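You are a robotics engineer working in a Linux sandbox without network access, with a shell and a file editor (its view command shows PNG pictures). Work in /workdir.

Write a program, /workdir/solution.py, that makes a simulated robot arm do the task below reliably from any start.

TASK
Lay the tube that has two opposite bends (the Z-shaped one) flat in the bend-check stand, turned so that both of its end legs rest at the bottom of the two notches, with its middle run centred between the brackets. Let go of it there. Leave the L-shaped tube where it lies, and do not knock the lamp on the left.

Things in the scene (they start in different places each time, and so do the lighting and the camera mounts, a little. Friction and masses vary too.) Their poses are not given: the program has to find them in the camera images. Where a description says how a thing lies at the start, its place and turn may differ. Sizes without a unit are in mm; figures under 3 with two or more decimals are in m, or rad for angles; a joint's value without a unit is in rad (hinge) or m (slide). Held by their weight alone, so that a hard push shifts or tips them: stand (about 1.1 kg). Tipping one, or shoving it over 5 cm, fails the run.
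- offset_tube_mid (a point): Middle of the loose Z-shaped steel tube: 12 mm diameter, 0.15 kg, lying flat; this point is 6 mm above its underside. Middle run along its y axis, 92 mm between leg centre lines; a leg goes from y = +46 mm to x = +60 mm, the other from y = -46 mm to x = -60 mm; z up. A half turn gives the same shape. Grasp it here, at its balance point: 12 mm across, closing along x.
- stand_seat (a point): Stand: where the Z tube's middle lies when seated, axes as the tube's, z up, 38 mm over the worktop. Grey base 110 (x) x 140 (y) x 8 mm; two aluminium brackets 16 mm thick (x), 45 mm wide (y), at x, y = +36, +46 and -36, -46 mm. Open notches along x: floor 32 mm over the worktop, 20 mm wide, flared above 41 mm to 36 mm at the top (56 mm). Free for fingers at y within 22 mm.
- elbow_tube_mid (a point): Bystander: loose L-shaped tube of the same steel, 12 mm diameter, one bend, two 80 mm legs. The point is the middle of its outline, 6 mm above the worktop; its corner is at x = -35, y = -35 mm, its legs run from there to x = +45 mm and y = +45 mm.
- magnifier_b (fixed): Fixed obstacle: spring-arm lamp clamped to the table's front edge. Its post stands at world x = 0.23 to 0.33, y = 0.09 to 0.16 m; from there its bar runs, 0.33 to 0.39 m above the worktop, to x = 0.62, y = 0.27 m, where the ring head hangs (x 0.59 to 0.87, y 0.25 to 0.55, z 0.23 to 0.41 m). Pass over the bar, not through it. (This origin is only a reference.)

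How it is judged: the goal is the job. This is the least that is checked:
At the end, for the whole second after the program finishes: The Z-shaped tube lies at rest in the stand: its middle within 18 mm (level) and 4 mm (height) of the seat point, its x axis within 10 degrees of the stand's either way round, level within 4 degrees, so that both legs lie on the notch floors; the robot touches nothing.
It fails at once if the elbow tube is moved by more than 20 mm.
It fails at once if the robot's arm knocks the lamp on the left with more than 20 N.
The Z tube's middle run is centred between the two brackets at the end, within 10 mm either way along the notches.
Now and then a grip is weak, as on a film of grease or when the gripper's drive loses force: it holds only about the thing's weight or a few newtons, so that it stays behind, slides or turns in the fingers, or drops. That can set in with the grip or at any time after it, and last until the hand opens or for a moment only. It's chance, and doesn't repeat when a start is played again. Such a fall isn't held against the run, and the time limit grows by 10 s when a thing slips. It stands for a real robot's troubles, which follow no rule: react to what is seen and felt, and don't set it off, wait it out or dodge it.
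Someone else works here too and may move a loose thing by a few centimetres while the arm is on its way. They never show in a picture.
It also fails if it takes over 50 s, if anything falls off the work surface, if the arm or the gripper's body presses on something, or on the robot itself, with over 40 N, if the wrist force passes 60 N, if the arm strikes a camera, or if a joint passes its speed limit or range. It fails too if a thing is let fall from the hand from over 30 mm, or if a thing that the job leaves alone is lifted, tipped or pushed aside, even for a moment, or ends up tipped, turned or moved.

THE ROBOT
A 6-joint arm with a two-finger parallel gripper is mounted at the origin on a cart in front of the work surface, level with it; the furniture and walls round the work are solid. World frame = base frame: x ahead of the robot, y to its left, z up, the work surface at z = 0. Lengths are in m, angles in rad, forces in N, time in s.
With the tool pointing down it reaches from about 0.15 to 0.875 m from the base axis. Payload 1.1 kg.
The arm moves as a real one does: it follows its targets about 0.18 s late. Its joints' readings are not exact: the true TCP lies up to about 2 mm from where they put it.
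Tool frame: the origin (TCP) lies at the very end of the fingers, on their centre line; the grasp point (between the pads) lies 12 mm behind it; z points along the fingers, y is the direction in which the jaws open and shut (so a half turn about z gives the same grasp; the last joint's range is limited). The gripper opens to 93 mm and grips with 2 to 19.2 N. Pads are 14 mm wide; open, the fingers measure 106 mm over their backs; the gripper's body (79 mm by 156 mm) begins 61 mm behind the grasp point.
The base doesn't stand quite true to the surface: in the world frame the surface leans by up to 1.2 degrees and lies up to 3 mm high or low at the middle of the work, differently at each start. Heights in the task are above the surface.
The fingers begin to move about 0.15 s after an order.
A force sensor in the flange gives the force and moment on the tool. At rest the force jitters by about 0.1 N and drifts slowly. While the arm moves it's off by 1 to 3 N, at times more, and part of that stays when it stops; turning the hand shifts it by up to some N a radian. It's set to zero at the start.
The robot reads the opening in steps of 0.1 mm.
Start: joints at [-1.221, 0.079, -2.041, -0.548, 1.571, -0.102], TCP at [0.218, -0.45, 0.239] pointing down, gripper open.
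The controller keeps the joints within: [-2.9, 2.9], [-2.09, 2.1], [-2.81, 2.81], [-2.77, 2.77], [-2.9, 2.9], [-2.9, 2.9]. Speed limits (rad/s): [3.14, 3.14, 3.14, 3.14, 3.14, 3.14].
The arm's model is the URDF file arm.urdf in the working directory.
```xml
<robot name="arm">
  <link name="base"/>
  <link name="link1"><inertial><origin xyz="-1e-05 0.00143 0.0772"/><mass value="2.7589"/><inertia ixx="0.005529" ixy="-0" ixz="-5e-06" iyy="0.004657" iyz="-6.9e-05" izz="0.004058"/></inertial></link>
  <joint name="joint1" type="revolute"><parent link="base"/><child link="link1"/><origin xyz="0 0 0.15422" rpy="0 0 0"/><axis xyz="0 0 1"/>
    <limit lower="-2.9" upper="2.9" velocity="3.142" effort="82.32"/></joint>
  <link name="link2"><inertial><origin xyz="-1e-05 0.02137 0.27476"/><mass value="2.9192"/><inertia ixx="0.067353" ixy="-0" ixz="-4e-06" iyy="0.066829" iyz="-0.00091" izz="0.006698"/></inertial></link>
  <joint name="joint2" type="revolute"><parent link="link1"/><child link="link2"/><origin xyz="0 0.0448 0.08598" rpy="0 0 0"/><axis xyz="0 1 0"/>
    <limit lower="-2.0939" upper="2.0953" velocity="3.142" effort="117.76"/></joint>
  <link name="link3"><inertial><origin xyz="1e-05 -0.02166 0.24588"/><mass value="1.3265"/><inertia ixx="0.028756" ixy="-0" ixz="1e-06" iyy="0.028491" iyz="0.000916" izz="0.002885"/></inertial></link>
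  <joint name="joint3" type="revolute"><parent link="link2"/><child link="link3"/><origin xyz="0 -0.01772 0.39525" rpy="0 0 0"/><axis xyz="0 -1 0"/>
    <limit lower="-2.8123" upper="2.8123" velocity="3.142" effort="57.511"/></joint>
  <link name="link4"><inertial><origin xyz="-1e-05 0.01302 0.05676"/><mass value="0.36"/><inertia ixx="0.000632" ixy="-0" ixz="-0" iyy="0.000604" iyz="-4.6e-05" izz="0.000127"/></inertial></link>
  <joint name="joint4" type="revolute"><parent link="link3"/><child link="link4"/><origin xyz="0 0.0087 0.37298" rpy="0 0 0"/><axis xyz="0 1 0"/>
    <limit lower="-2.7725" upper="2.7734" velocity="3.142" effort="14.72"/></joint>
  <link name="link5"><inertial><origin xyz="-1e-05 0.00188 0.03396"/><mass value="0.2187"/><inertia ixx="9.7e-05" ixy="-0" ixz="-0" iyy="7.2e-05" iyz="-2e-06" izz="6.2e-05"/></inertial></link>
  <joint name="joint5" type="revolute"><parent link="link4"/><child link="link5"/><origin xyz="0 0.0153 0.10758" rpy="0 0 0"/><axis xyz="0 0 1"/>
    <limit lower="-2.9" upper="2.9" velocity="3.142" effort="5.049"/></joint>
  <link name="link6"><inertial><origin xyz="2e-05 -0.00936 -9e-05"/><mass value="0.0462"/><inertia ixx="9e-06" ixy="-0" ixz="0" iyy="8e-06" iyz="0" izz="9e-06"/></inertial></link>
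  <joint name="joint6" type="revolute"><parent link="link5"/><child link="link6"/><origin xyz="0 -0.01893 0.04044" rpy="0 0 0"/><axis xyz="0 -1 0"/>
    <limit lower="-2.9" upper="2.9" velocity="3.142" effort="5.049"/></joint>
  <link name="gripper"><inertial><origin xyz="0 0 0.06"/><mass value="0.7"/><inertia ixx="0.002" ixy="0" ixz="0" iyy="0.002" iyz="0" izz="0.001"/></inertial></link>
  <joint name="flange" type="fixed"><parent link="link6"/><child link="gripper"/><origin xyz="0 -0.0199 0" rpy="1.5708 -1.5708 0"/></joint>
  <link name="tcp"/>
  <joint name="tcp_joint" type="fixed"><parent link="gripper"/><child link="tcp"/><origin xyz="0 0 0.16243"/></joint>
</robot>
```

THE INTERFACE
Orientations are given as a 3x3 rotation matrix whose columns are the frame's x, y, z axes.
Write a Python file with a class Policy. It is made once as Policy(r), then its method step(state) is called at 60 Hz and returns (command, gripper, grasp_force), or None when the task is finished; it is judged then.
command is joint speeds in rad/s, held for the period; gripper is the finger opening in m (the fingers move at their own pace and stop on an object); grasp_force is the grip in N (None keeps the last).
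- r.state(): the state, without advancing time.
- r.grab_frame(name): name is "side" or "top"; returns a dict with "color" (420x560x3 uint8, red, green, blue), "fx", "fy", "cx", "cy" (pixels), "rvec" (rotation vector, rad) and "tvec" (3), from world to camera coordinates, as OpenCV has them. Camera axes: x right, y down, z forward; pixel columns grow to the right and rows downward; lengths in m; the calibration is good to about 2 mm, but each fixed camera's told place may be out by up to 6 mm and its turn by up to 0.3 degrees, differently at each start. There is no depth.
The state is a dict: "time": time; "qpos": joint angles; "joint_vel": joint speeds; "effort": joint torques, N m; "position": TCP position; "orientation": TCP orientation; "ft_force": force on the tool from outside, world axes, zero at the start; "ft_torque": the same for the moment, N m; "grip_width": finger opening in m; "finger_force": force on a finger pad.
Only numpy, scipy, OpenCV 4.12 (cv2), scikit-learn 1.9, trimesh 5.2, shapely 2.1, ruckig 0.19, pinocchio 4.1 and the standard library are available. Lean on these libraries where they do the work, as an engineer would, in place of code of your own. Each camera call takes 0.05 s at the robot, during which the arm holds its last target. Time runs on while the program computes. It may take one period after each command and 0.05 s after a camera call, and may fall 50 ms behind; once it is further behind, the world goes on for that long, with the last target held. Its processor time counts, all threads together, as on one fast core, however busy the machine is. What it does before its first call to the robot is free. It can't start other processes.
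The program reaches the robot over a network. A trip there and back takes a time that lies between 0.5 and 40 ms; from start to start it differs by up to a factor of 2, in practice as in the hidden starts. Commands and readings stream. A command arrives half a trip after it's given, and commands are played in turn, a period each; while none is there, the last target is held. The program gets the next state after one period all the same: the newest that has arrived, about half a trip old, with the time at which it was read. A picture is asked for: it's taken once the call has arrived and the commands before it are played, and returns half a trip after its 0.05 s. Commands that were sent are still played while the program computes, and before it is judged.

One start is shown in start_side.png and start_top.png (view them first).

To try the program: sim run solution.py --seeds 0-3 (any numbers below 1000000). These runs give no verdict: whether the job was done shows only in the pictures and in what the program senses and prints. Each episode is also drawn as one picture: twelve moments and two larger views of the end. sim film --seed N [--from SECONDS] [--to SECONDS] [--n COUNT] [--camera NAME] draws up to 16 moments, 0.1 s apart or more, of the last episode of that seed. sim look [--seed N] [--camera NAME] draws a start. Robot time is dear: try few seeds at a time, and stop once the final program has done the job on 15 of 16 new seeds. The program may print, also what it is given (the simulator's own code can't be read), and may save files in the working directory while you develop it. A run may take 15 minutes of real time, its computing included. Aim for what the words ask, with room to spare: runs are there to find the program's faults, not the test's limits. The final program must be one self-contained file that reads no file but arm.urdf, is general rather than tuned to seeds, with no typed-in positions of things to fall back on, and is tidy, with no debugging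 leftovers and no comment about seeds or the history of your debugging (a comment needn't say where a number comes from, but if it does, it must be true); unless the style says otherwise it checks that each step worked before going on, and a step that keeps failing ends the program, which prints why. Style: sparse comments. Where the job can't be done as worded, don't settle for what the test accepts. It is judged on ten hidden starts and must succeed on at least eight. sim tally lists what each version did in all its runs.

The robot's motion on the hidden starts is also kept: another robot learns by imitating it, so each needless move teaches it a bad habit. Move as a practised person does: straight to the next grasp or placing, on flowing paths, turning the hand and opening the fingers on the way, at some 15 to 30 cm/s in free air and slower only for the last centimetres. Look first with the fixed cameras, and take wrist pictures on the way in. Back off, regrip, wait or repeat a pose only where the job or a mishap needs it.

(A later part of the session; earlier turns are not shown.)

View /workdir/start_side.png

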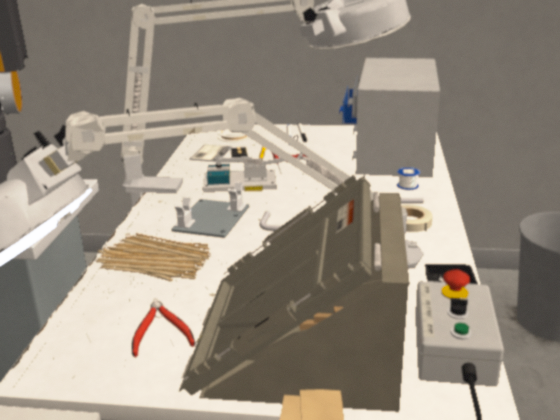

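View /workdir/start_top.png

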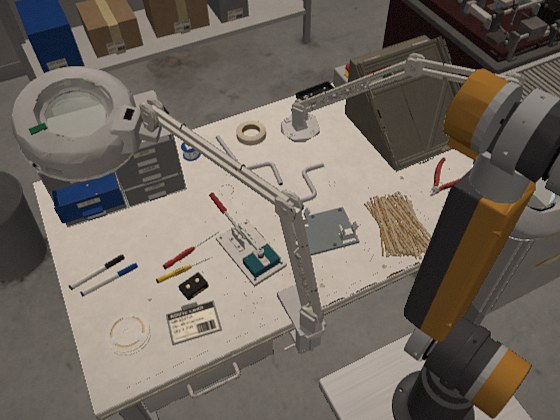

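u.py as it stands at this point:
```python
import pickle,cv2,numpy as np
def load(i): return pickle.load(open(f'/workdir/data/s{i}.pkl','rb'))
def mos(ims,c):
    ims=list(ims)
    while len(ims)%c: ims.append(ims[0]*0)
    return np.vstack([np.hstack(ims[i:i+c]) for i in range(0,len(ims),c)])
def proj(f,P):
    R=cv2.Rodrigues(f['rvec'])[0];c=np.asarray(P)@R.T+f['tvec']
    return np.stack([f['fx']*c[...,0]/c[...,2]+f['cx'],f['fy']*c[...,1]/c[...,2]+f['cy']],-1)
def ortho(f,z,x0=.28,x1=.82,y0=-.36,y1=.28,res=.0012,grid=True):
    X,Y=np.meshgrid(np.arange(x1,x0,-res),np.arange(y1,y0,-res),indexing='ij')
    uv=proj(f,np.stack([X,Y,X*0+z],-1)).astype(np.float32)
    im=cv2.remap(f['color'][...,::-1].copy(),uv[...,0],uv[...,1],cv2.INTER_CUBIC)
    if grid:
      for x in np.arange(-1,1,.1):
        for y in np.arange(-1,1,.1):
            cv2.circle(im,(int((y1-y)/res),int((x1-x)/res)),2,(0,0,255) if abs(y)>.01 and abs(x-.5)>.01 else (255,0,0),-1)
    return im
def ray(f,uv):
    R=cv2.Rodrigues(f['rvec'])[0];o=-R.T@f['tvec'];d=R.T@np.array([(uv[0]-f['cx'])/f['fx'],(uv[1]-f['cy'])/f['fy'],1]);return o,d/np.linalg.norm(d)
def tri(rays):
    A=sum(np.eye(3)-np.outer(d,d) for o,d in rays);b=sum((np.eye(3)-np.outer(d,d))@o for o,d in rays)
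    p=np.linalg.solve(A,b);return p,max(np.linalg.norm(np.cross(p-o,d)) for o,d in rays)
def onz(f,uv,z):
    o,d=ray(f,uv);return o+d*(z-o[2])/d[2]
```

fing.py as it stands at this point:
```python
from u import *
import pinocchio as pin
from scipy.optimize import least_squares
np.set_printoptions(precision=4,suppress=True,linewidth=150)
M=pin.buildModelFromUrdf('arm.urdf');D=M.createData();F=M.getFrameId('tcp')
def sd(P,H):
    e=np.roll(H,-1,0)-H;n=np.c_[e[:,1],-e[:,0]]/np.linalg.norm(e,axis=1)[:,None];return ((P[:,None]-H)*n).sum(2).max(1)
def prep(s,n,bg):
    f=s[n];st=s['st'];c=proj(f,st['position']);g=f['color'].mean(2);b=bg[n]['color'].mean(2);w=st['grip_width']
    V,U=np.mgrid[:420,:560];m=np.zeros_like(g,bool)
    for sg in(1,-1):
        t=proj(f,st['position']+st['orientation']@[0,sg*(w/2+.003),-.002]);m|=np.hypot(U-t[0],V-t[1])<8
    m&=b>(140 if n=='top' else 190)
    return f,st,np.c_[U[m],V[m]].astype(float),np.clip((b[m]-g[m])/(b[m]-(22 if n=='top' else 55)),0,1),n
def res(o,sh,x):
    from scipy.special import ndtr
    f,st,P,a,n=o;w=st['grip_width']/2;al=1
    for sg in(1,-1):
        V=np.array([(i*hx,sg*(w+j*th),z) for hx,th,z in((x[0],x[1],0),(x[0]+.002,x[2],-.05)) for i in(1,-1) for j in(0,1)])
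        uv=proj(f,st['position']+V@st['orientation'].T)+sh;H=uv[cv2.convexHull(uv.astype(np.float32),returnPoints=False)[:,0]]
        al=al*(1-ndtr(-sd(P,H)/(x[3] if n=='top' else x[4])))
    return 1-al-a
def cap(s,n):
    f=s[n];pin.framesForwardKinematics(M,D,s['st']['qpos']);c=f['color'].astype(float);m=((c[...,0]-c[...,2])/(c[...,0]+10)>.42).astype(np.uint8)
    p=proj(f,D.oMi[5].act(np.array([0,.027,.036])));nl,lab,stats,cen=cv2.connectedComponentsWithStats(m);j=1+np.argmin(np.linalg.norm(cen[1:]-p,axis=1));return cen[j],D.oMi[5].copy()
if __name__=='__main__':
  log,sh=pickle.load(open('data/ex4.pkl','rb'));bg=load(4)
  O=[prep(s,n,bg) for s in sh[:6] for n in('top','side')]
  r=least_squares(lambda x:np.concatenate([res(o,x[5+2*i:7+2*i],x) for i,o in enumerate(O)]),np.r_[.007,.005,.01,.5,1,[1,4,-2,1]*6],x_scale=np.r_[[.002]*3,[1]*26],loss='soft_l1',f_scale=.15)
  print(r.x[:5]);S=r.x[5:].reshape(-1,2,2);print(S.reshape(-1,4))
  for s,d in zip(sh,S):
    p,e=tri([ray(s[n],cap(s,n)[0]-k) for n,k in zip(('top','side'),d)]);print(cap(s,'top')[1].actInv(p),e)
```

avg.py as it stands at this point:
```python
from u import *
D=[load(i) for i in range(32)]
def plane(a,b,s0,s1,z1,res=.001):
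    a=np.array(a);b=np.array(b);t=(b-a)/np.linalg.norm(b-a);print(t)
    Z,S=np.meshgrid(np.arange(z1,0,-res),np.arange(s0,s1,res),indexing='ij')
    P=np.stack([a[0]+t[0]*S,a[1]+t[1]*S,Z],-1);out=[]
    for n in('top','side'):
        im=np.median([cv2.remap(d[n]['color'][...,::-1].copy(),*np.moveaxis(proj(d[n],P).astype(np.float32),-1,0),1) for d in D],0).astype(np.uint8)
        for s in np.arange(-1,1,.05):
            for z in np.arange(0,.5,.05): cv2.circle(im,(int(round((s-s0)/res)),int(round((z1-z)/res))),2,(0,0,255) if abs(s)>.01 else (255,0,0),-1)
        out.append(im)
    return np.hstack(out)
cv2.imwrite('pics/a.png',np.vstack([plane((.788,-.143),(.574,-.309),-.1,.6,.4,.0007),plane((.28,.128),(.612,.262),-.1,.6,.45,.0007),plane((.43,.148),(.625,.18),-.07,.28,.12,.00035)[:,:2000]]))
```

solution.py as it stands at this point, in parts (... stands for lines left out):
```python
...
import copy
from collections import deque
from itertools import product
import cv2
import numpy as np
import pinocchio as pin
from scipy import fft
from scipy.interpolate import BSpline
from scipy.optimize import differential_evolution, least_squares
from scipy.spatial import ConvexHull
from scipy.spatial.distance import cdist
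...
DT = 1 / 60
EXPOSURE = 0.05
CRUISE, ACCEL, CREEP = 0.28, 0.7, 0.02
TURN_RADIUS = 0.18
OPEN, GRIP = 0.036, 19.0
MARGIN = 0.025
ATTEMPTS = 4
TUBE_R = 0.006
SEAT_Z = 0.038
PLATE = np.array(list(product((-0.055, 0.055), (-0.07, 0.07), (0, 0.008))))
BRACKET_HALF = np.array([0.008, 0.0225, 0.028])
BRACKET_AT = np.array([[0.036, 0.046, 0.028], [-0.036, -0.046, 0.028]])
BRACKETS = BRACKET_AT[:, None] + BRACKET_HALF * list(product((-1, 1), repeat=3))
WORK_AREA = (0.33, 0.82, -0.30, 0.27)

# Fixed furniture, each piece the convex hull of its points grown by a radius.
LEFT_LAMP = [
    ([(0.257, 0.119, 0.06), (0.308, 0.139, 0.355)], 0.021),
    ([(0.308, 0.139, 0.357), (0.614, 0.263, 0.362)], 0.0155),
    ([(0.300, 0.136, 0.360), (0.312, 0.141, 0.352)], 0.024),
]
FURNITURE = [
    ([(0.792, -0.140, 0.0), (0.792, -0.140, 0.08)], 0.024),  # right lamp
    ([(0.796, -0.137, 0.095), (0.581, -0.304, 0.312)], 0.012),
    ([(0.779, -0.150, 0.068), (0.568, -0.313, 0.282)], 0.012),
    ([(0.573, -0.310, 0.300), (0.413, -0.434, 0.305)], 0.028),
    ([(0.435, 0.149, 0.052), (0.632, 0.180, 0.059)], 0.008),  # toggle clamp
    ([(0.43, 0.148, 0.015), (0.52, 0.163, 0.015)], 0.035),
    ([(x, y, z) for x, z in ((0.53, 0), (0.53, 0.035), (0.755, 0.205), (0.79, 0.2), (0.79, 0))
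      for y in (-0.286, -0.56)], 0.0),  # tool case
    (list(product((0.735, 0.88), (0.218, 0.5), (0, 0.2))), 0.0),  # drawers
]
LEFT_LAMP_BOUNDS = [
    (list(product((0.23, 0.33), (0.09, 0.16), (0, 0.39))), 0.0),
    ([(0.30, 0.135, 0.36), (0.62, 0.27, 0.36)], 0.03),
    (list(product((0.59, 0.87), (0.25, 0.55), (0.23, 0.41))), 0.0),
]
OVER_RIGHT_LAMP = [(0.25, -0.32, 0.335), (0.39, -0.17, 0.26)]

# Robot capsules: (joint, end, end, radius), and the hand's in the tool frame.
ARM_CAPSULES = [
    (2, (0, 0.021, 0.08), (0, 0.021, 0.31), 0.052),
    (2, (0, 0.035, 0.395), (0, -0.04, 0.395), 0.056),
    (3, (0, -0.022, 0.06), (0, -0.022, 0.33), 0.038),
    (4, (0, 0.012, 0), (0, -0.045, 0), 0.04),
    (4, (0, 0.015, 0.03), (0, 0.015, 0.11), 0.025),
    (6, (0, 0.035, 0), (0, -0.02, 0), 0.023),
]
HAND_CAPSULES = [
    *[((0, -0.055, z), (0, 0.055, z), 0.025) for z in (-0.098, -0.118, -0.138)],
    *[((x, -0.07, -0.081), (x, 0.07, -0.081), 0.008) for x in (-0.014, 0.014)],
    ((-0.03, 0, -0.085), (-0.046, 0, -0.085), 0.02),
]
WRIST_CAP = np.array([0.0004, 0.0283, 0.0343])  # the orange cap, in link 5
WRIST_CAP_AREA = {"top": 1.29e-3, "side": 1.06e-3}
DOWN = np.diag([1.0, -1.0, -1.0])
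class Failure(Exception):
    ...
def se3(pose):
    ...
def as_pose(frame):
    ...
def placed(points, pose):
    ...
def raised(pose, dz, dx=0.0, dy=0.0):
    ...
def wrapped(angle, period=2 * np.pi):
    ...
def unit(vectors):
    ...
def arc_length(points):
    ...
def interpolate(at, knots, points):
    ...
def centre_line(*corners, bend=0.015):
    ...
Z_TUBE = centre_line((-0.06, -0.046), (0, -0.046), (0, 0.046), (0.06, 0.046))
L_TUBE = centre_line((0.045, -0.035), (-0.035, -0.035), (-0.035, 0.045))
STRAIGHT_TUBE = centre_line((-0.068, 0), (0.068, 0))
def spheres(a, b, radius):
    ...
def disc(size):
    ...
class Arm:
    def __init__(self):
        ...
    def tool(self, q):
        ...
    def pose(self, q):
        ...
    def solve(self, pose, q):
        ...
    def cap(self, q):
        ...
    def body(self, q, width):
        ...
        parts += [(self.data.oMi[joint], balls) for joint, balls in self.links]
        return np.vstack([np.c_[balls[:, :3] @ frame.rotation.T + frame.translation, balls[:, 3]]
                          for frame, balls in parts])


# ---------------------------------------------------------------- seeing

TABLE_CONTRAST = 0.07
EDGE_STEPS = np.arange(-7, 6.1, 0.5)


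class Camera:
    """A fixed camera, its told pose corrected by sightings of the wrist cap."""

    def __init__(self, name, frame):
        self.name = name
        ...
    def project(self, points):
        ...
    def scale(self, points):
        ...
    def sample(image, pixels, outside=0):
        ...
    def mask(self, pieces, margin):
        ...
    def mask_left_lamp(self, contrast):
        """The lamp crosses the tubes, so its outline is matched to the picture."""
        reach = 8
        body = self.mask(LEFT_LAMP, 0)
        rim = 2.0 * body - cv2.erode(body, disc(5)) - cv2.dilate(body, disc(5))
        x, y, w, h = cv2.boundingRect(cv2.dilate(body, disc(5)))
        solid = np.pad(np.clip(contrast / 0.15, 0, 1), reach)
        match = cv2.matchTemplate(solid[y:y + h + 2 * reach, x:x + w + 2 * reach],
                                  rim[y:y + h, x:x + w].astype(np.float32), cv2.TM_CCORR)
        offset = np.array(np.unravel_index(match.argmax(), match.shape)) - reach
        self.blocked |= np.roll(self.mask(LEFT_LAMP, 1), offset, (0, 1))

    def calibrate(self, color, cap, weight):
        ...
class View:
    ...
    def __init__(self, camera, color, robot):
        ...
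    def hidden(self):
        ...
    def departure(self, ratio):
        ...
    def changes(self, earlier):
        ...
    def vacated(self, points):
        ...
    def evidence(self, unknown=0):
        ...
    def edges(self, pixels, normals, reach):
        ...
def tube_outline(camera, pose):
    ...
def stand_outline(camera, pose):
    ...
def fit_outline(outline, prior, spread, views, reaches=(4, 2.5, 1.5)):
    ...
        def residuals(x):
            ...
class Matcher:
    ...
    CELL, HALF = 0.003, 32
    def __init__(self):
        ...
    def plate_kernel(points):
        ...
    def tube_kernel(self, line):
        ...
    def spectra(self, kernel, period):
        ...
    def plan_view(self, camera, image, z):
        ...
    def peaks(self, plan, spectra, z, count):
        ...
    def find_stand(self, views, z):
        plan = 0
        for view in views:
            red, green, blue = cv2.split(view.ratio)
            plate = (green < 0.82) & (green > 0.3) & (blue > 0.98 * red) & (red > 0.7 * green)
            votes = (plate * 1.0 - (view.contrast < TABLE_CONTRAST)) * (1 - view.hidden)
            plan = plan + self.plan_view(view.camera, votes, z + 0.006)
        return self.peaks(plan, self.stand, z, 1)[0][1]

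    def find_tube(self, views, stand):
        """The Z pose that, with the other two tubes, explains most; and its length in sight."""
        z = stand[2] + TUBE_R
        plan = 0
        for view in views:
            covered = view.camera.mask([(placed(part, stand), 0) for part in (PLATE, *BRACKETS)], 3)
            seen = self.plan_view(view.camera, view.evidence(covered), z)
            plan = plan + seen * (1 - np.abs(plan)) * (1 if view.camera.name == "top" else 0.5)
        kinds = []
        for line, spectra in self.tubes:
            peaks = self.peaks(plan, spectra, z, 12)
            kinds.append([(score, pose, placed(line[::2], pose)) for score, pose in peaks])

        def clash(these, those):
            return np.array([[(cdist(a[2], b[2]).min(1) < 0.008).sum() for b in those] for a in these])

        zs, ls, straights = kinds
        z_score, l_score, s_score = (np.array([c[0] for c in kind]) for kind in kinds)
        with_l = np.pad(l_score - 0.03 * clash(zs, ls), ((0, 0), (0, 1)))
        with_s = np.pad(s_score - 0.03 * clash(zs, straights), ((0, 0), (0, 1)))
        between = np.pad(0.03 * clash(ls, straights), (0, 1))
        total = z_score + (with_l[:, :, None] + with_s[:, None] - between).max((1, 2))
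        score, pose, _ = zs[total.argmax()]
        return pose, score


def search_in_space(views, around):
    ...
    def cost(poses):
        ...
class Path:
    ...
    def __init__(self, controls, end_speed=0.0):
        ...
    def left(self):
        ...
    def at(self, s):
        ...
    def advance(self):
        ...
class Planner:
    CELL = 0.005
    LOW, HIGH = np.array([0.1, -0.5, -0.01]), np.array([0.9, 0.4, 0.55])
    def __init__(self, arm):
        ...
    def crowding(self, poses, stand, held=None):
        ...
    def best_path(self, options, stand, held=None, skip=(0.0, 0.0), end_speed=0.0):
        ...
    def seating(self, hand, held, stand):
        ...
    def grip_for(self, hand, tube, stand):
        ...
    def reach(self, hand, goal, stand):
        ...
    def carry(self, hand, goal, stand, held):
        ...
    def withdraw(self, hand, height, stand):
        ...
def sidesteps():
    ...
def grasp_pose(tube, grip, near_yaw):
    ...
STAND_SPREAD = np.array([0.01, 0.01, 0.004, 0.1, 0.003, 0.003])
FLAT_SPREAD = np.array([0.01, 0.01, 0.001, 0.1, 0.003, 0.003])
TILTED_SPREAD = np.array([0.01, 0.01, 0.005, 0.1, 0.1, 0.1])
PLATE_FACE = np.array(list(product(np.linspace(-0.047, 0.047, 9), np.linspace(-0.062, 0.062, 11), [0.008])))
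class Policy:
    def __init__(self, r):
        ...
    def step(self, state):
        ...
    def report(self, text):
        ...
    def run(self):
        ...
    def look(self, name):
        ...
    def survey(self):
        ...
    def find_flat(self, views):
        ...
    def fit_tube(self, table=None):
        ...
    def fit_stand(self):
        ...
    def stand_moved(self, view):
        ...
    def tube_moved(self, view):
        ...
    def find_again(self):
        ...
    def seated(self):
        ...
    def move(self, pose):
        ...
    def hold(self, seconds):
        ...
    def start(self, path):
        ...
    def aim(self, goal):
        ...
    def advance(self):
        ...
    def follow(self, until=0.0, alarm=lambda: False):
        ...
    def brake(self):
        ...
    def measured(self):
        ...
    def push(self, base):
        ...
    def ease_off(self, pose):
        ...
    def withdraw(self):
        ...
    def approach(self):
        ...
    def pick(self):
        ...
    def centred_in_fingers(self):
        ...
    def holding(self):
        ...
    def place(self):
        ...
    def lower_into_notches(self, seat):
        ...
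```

```bash
cd /workdir; python - <<'E'
import re
s=open('solution.py').read()
s=s.replace('''    ([(0.257, 0.119, 0.06), (0.308, 0.139, 0.355)], 0.021),
    ([(0.308, 0.139, 0.357), (0.614, 0.263, 0.362)], 0.0155),
    ([(0.300, 0.136, 0.360), (0.312, 0.141, 0.352)], 0.024),
''','''    ([(0.255, 0.122, 0.06), (0.304, 0.142, 0.355)], 0.020),
    ([(0.308, 0.139, 0.357), (0.614, 0.263, 0.362)], 0.0155),
    ([(0.302, 0.139, 0.362), (0.310, 0.143, 0.357)], 0.021),
''')
s=s.replace('''    (list(product((0.23, 0.33), (0.09, 0.16), (0, 0.39))), 0.0),
''','''    ([(0.257, 0.12, 0.03), (0.305, 0.135, 0.362)], 0.03),
''')
s=s.replace('''0.024),  # right lamp
''','''0.024),  # right lamp
    ([(0.792 + 0.058 * np.cos(t), -0.14 + 0.058 * np.sin(t), z)
      for t in np.arange(8) * np.pi / 4 for z in (0, 0.01)], 0.0),
''')
s=s.replace('''    ([(0.43, 0.148, 0.015), (0.52, 0.163, 0.015)], 0.035),
''','''    ([(0.42, 0.146, 0.025), (0.52, 0.163, 0.025)], 0.03),
    ([(x, y, z) for x, y in ((0.553, 0.207), (0.566, 0.12), (0.408, 0.095), (0.395, 0.182))
      for z in (0, 0.012)], 0.0),
''')
s=s.replace('''        solid = np.pad(np.clip(contrast / 0.15, 0, 1), reach)
''','''        solid = cv2.morphologyEx(np.clip(contrast / 0.1, 0, 1), cv2.MORPH_CLOSE, disc(7))
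        solid = np.pad(solid, reach)
''')
s=s.replace('''            plan = plan + self.plan_view(view.camera, votes, z + 0.006)''','''            plan = plan + TRUST[view.camera.name] * self.plan_view(view.camera, votes, z + 0.006)''')
s=s.replace('''(1 if view.camera.name == "top" else 0.5)''','''TRUST[view.camera.name]''')
s=s.replace('''TABLE_CONTRAST = 0.07
''','''TABLE_CONTRAST = 0.07
TRUST = {"top": 1.0, "side": 0.4}
''')
open('solution.py','w').write(s)
E
cat >> off.py <<'E'
E
OMP_NUM_THREADS=1 python off.py
python - <<'E'
from u import *
import solution as S
log,sh=pickle.load(open('data/ex4.pkl','rb'));A=S.Arm();ims=[]
for i in(2,5):
  for n in('top','side'):
    f=sh[i][n];c=S.Camera(n,f);q=sh[i]['st']['qpos'];c.calibrate(f['color'],A.cap(q),1);print(c.shift);k=2.5
    im=cv2.resize(f['color'][...,::-1],None,fx=k,fy=k,interpolation=cv2.INTER_CUBIC);B=A.body(q,sh[i]['st']['grip_width']);m=np.zeros(im.shape[:2],np.uint8)
    for b in B: cv2.circle(m,tuple(((c.project(b[:3])+.5)*k).astype(int)),int(b[3]*c.scale(b[:3])*k),1,-1)
    cv2.drawContours(im,cv2.findContours(m,1,1)[0],-1,(0,255,0),1);ims.append(im[:700,600:] if n=='top' else im[:700,:800])
cv2.imwrite('pics/a.png',mos(ims,2))
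E
```

View /workdir/pics/o0.png

View /workdir/pics/o1.png

View /workdir/pics/a.png

```text
init 6.500380992889404
0 [0.659  0.0756 0.006  1.2914] [ 0.561  -0.009   0.      2.8623] lean 0 yaw -0.3>-1.9 sight 0.111 gap 25 25 25 11 t 0.23 0.02 0.04
1 [0.649  0.0142 0.006  1.0581] [ 0.504 -0.045  0.     0.   ] lean 0 yaw -0.5>-1.6 sight 0.111 gap 25 25 25 13 t 0.22 0.02 0.01
2 [0.6592 0.1849 0.006  0.1853] [ 0.531  -0.084   0.      2.8623] lean 26 yaw -1.4>-1.9 sight 0.154 gap 7 13 -6 9 t 0.23 0.44 0.25
3 [0.702  0.0276 0.006  2.6017] [ 0.495 -0.012  0.     0.   ] lean 0 yaw -2.1>-1.6 sight 0.092 gap 25 25 25 16 t 0.22 0.02 0.01
4 [0.6066 0.0401 0.006  2.9954] [ 0.429  -0.009   0.      2.8623] lean 0 yaw -1.7>-1.9 sight 0.055 gap 25 25 25 10 t 0.23 0.02 0.01
5 [ 0.6413 -0.1529  0.006   0.849 ] [ 0.447 -0.006  0.     3.002] lean 0 yaw -0.7>-1.7 sight 0.191 gap 25 25 25 17 t 0.22 0.02 0.01
6 [ 0.5802 -0.153   0.006   0.8963] [ 0.465 -0.021  0.     0.   ] lean 0 yaw -0.7>-1.6 sight 0.190 gap 25 25 25 18 t 0.22 0.01 0.01
7 [0.6493 0.1105 0.006  2.892 ] [ 0.516 -0.036  0.     3.002] lean 0 yaw 1.3>1.4 sight 0.167 gap 23 25 25 14 t 0.22 0.02 0.01
8 [ 0.5696 -0.1351  0.006   1.3099] [ 0.432  -0.03    0.      0.2094] lean 0 yaw -0.3>-1.4 sight 0.193 gap 25 25 25 14 t 0.22 0.02 0.01
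9 [ 0.5894 -0.17    0.006   2.9192] [ 0.546  -0.024   0.      0.2793] lean 0 yaw -1.8>-1.3 sight 0.194 gap 25 25 22 15 t 0.22 0.04 0.02
10 [ 0.6825 -0.0074  0.006   2.5064] [ 0.441  -0.042   0.      2.9322] lean 0 yaw -2.2>-1.8 sight 0.193 gap 25 25 25 9 t 0.25 0.02 0.01
11 [ 0.6241 -0.1247  0.006   2.4946] [ 0.456  -0.045   0.      2.8623] lean 0 yaw -2.2>-1.9 sight 0.191 gap 22 25 22 12 t 0.22 0.05 0.02
12 [ 0.5624 -0.0783  0.006   3.1054] [0.429  0.     0.     0.2793] lean 0 yaw -1.6>-1.3 sight 0.192 gap 25 25 25 13 t 0.22 0.01 0.01
13 [0.6743 0.1325 0.006  1.6278] [ 0.57  -0.096  0.     3.002] lean 0 yaw 0.1>1.4 sight 0.119 gap 16 25 23 10 t 0.22 0.03 0.24
14 [ 0.6098 -0.1764  0.006   2.0195] [ 0.465  -0.027   0.      0.2793] lean -10 yaw 0.4>1.9 sight 0.195 gap 25 25 12 16 t 0.21 0.32 0.03
15 [ 0.6543 -0.09    0.006   3.0212] [0.453  0.006  0.     2.8623] lean 0 yaw -1.7>-1.9 sight 0.192 gap 25 25 25 11 t 0.25 0.02 0.01
16 [0.6141 0.0796 0.006  0.3842] [ 0.462 -0.015  0.     0.   ] lean 0 yaw -1.2>-1.6 sight 0.110 gap 25 25 25 12 t 0.22 0.02 0.01
17 [ 0.5504 -0.1046  0.0059  0.7069] [ 0.426 -0.027  0.     0.   ] lean 0 yaw -0.9>-1.6 sight 0.168 gap 25 25 25 17 t 0.22 0.01 0.01
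18 [ 0.8239 -0.0376  0.006   0.7907] [ 0.423  -0.018   0.      2.8623] lean 0 yaw -0.8>-1.9 sight 0.041 gap 14 25 16 -11 t 0.22 0.10 0.30
19 [ 0.6334 -0.0179  0.006   0.4577] [0.441  0.024  0.     2.8623] lean 0 yaw -1.1>-1.9 sight 0.130 gap 25 25 25 16 t 0.21 0.01 0.01
20 [ 0.6752 -0.0513  0.006   1.332 ] [ 0.45  -0.015  0.     0.   ] lean 0 yaw -0.2>-1.6 sight 0.146 gap 25 25 25 12 t 0.23 0.02 0.01
21 [ 0.6426 -0.0519  0.006   1.5982] [ 0.453  -0.006   0.      2.9322] lean 0 yaw 0.0>1.4 sight 0.172 gap 25 25 25 11 t 0.23 0.02 0.01
22 [ 0.6154 -0.1714  0.006   1.3551] [ 0.45   -0.012   0.      0.1396] lean 0 yaw -0.2>-1.4 sight 0.194 gap 25 25 19 16 t 0.22 0.06 0.01
23 [ 0.6962 -0.1104  0.006   0.3037] [ 0.564  -0.078   0.      0.0698] lean -10 yaw -1.3>-1.5 sight 0.194 gap 23 25 23 14 t 0.22 0.03 0.02
24 [0.6811 0.0665 0.006  0.0346] [ 0.507  -0.054   0.      0.0698] lean 0 yaw -1.5>-1.5 sight 0.082 gap 25 25 25 17 t 0.23 0.02 0.01
25 [0.6165 0.0388 0.0061 3.2635] [ 0.459 -0.036  0.     0.   ] lean 0 yaw -1.4>-1.6 sight 0.067 gap 25 25 25 12 t 0.23 0.02 0.01
26 [ 0.689  -0.0202  0.006   1.9338] [0.483  0.012  0.     0.1396] lean 0 yaw 0.4>1.7 sight 0.187 gap 25 25 25 11 t 0.24 0.02 0.01
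27 [ 0.6258 -0.0571  0.006   0.7822] [ 0.447  -0.012   0.      2.8623] lean 0 yaw -0.8>-1.9 sight 0.169 gap 25 25 25 9 t 0.23 0.02 0.01
28 [0.6908 0.1558 0.006  2.8045] [0.453  0.018  0.     2.8623] lean -10 yaw 1.2>1.3 sight 0.164 gap 10 25 20 10 t 0.24 0.06 0.10
29 [ 0.6038 -0.1036  0.006   0.2971] [ 0.492 -0.006  0.     0.   ] lean 0 yaw -1.3>-1.6 sight 0.192 gap 25 25 25 11 t 0.22 0.02 0.01
30 [ 0.651  -0.2006  0.006   1.7189] [ 0.411  -0.006   0.      0.0698] lean -10 yaw 0.1>1.6 sight 0.193 gap 1 25 -13 1 t 0.21 0.34 0.29
31 [0.6979 0.0498 0.006  0.4798] [ 0.492 -0.012  0.     0.   ] lean 0 yaw -1.1>-1.6 sight 0.133 gap 25 25 25 15 t 0.23 0.02 0.01
[0.54857153 3.82582764]
[-1.62697549  0.13894392]
[0.3938366  4.40348341]
[-2.04394896 -0.18058593]
```

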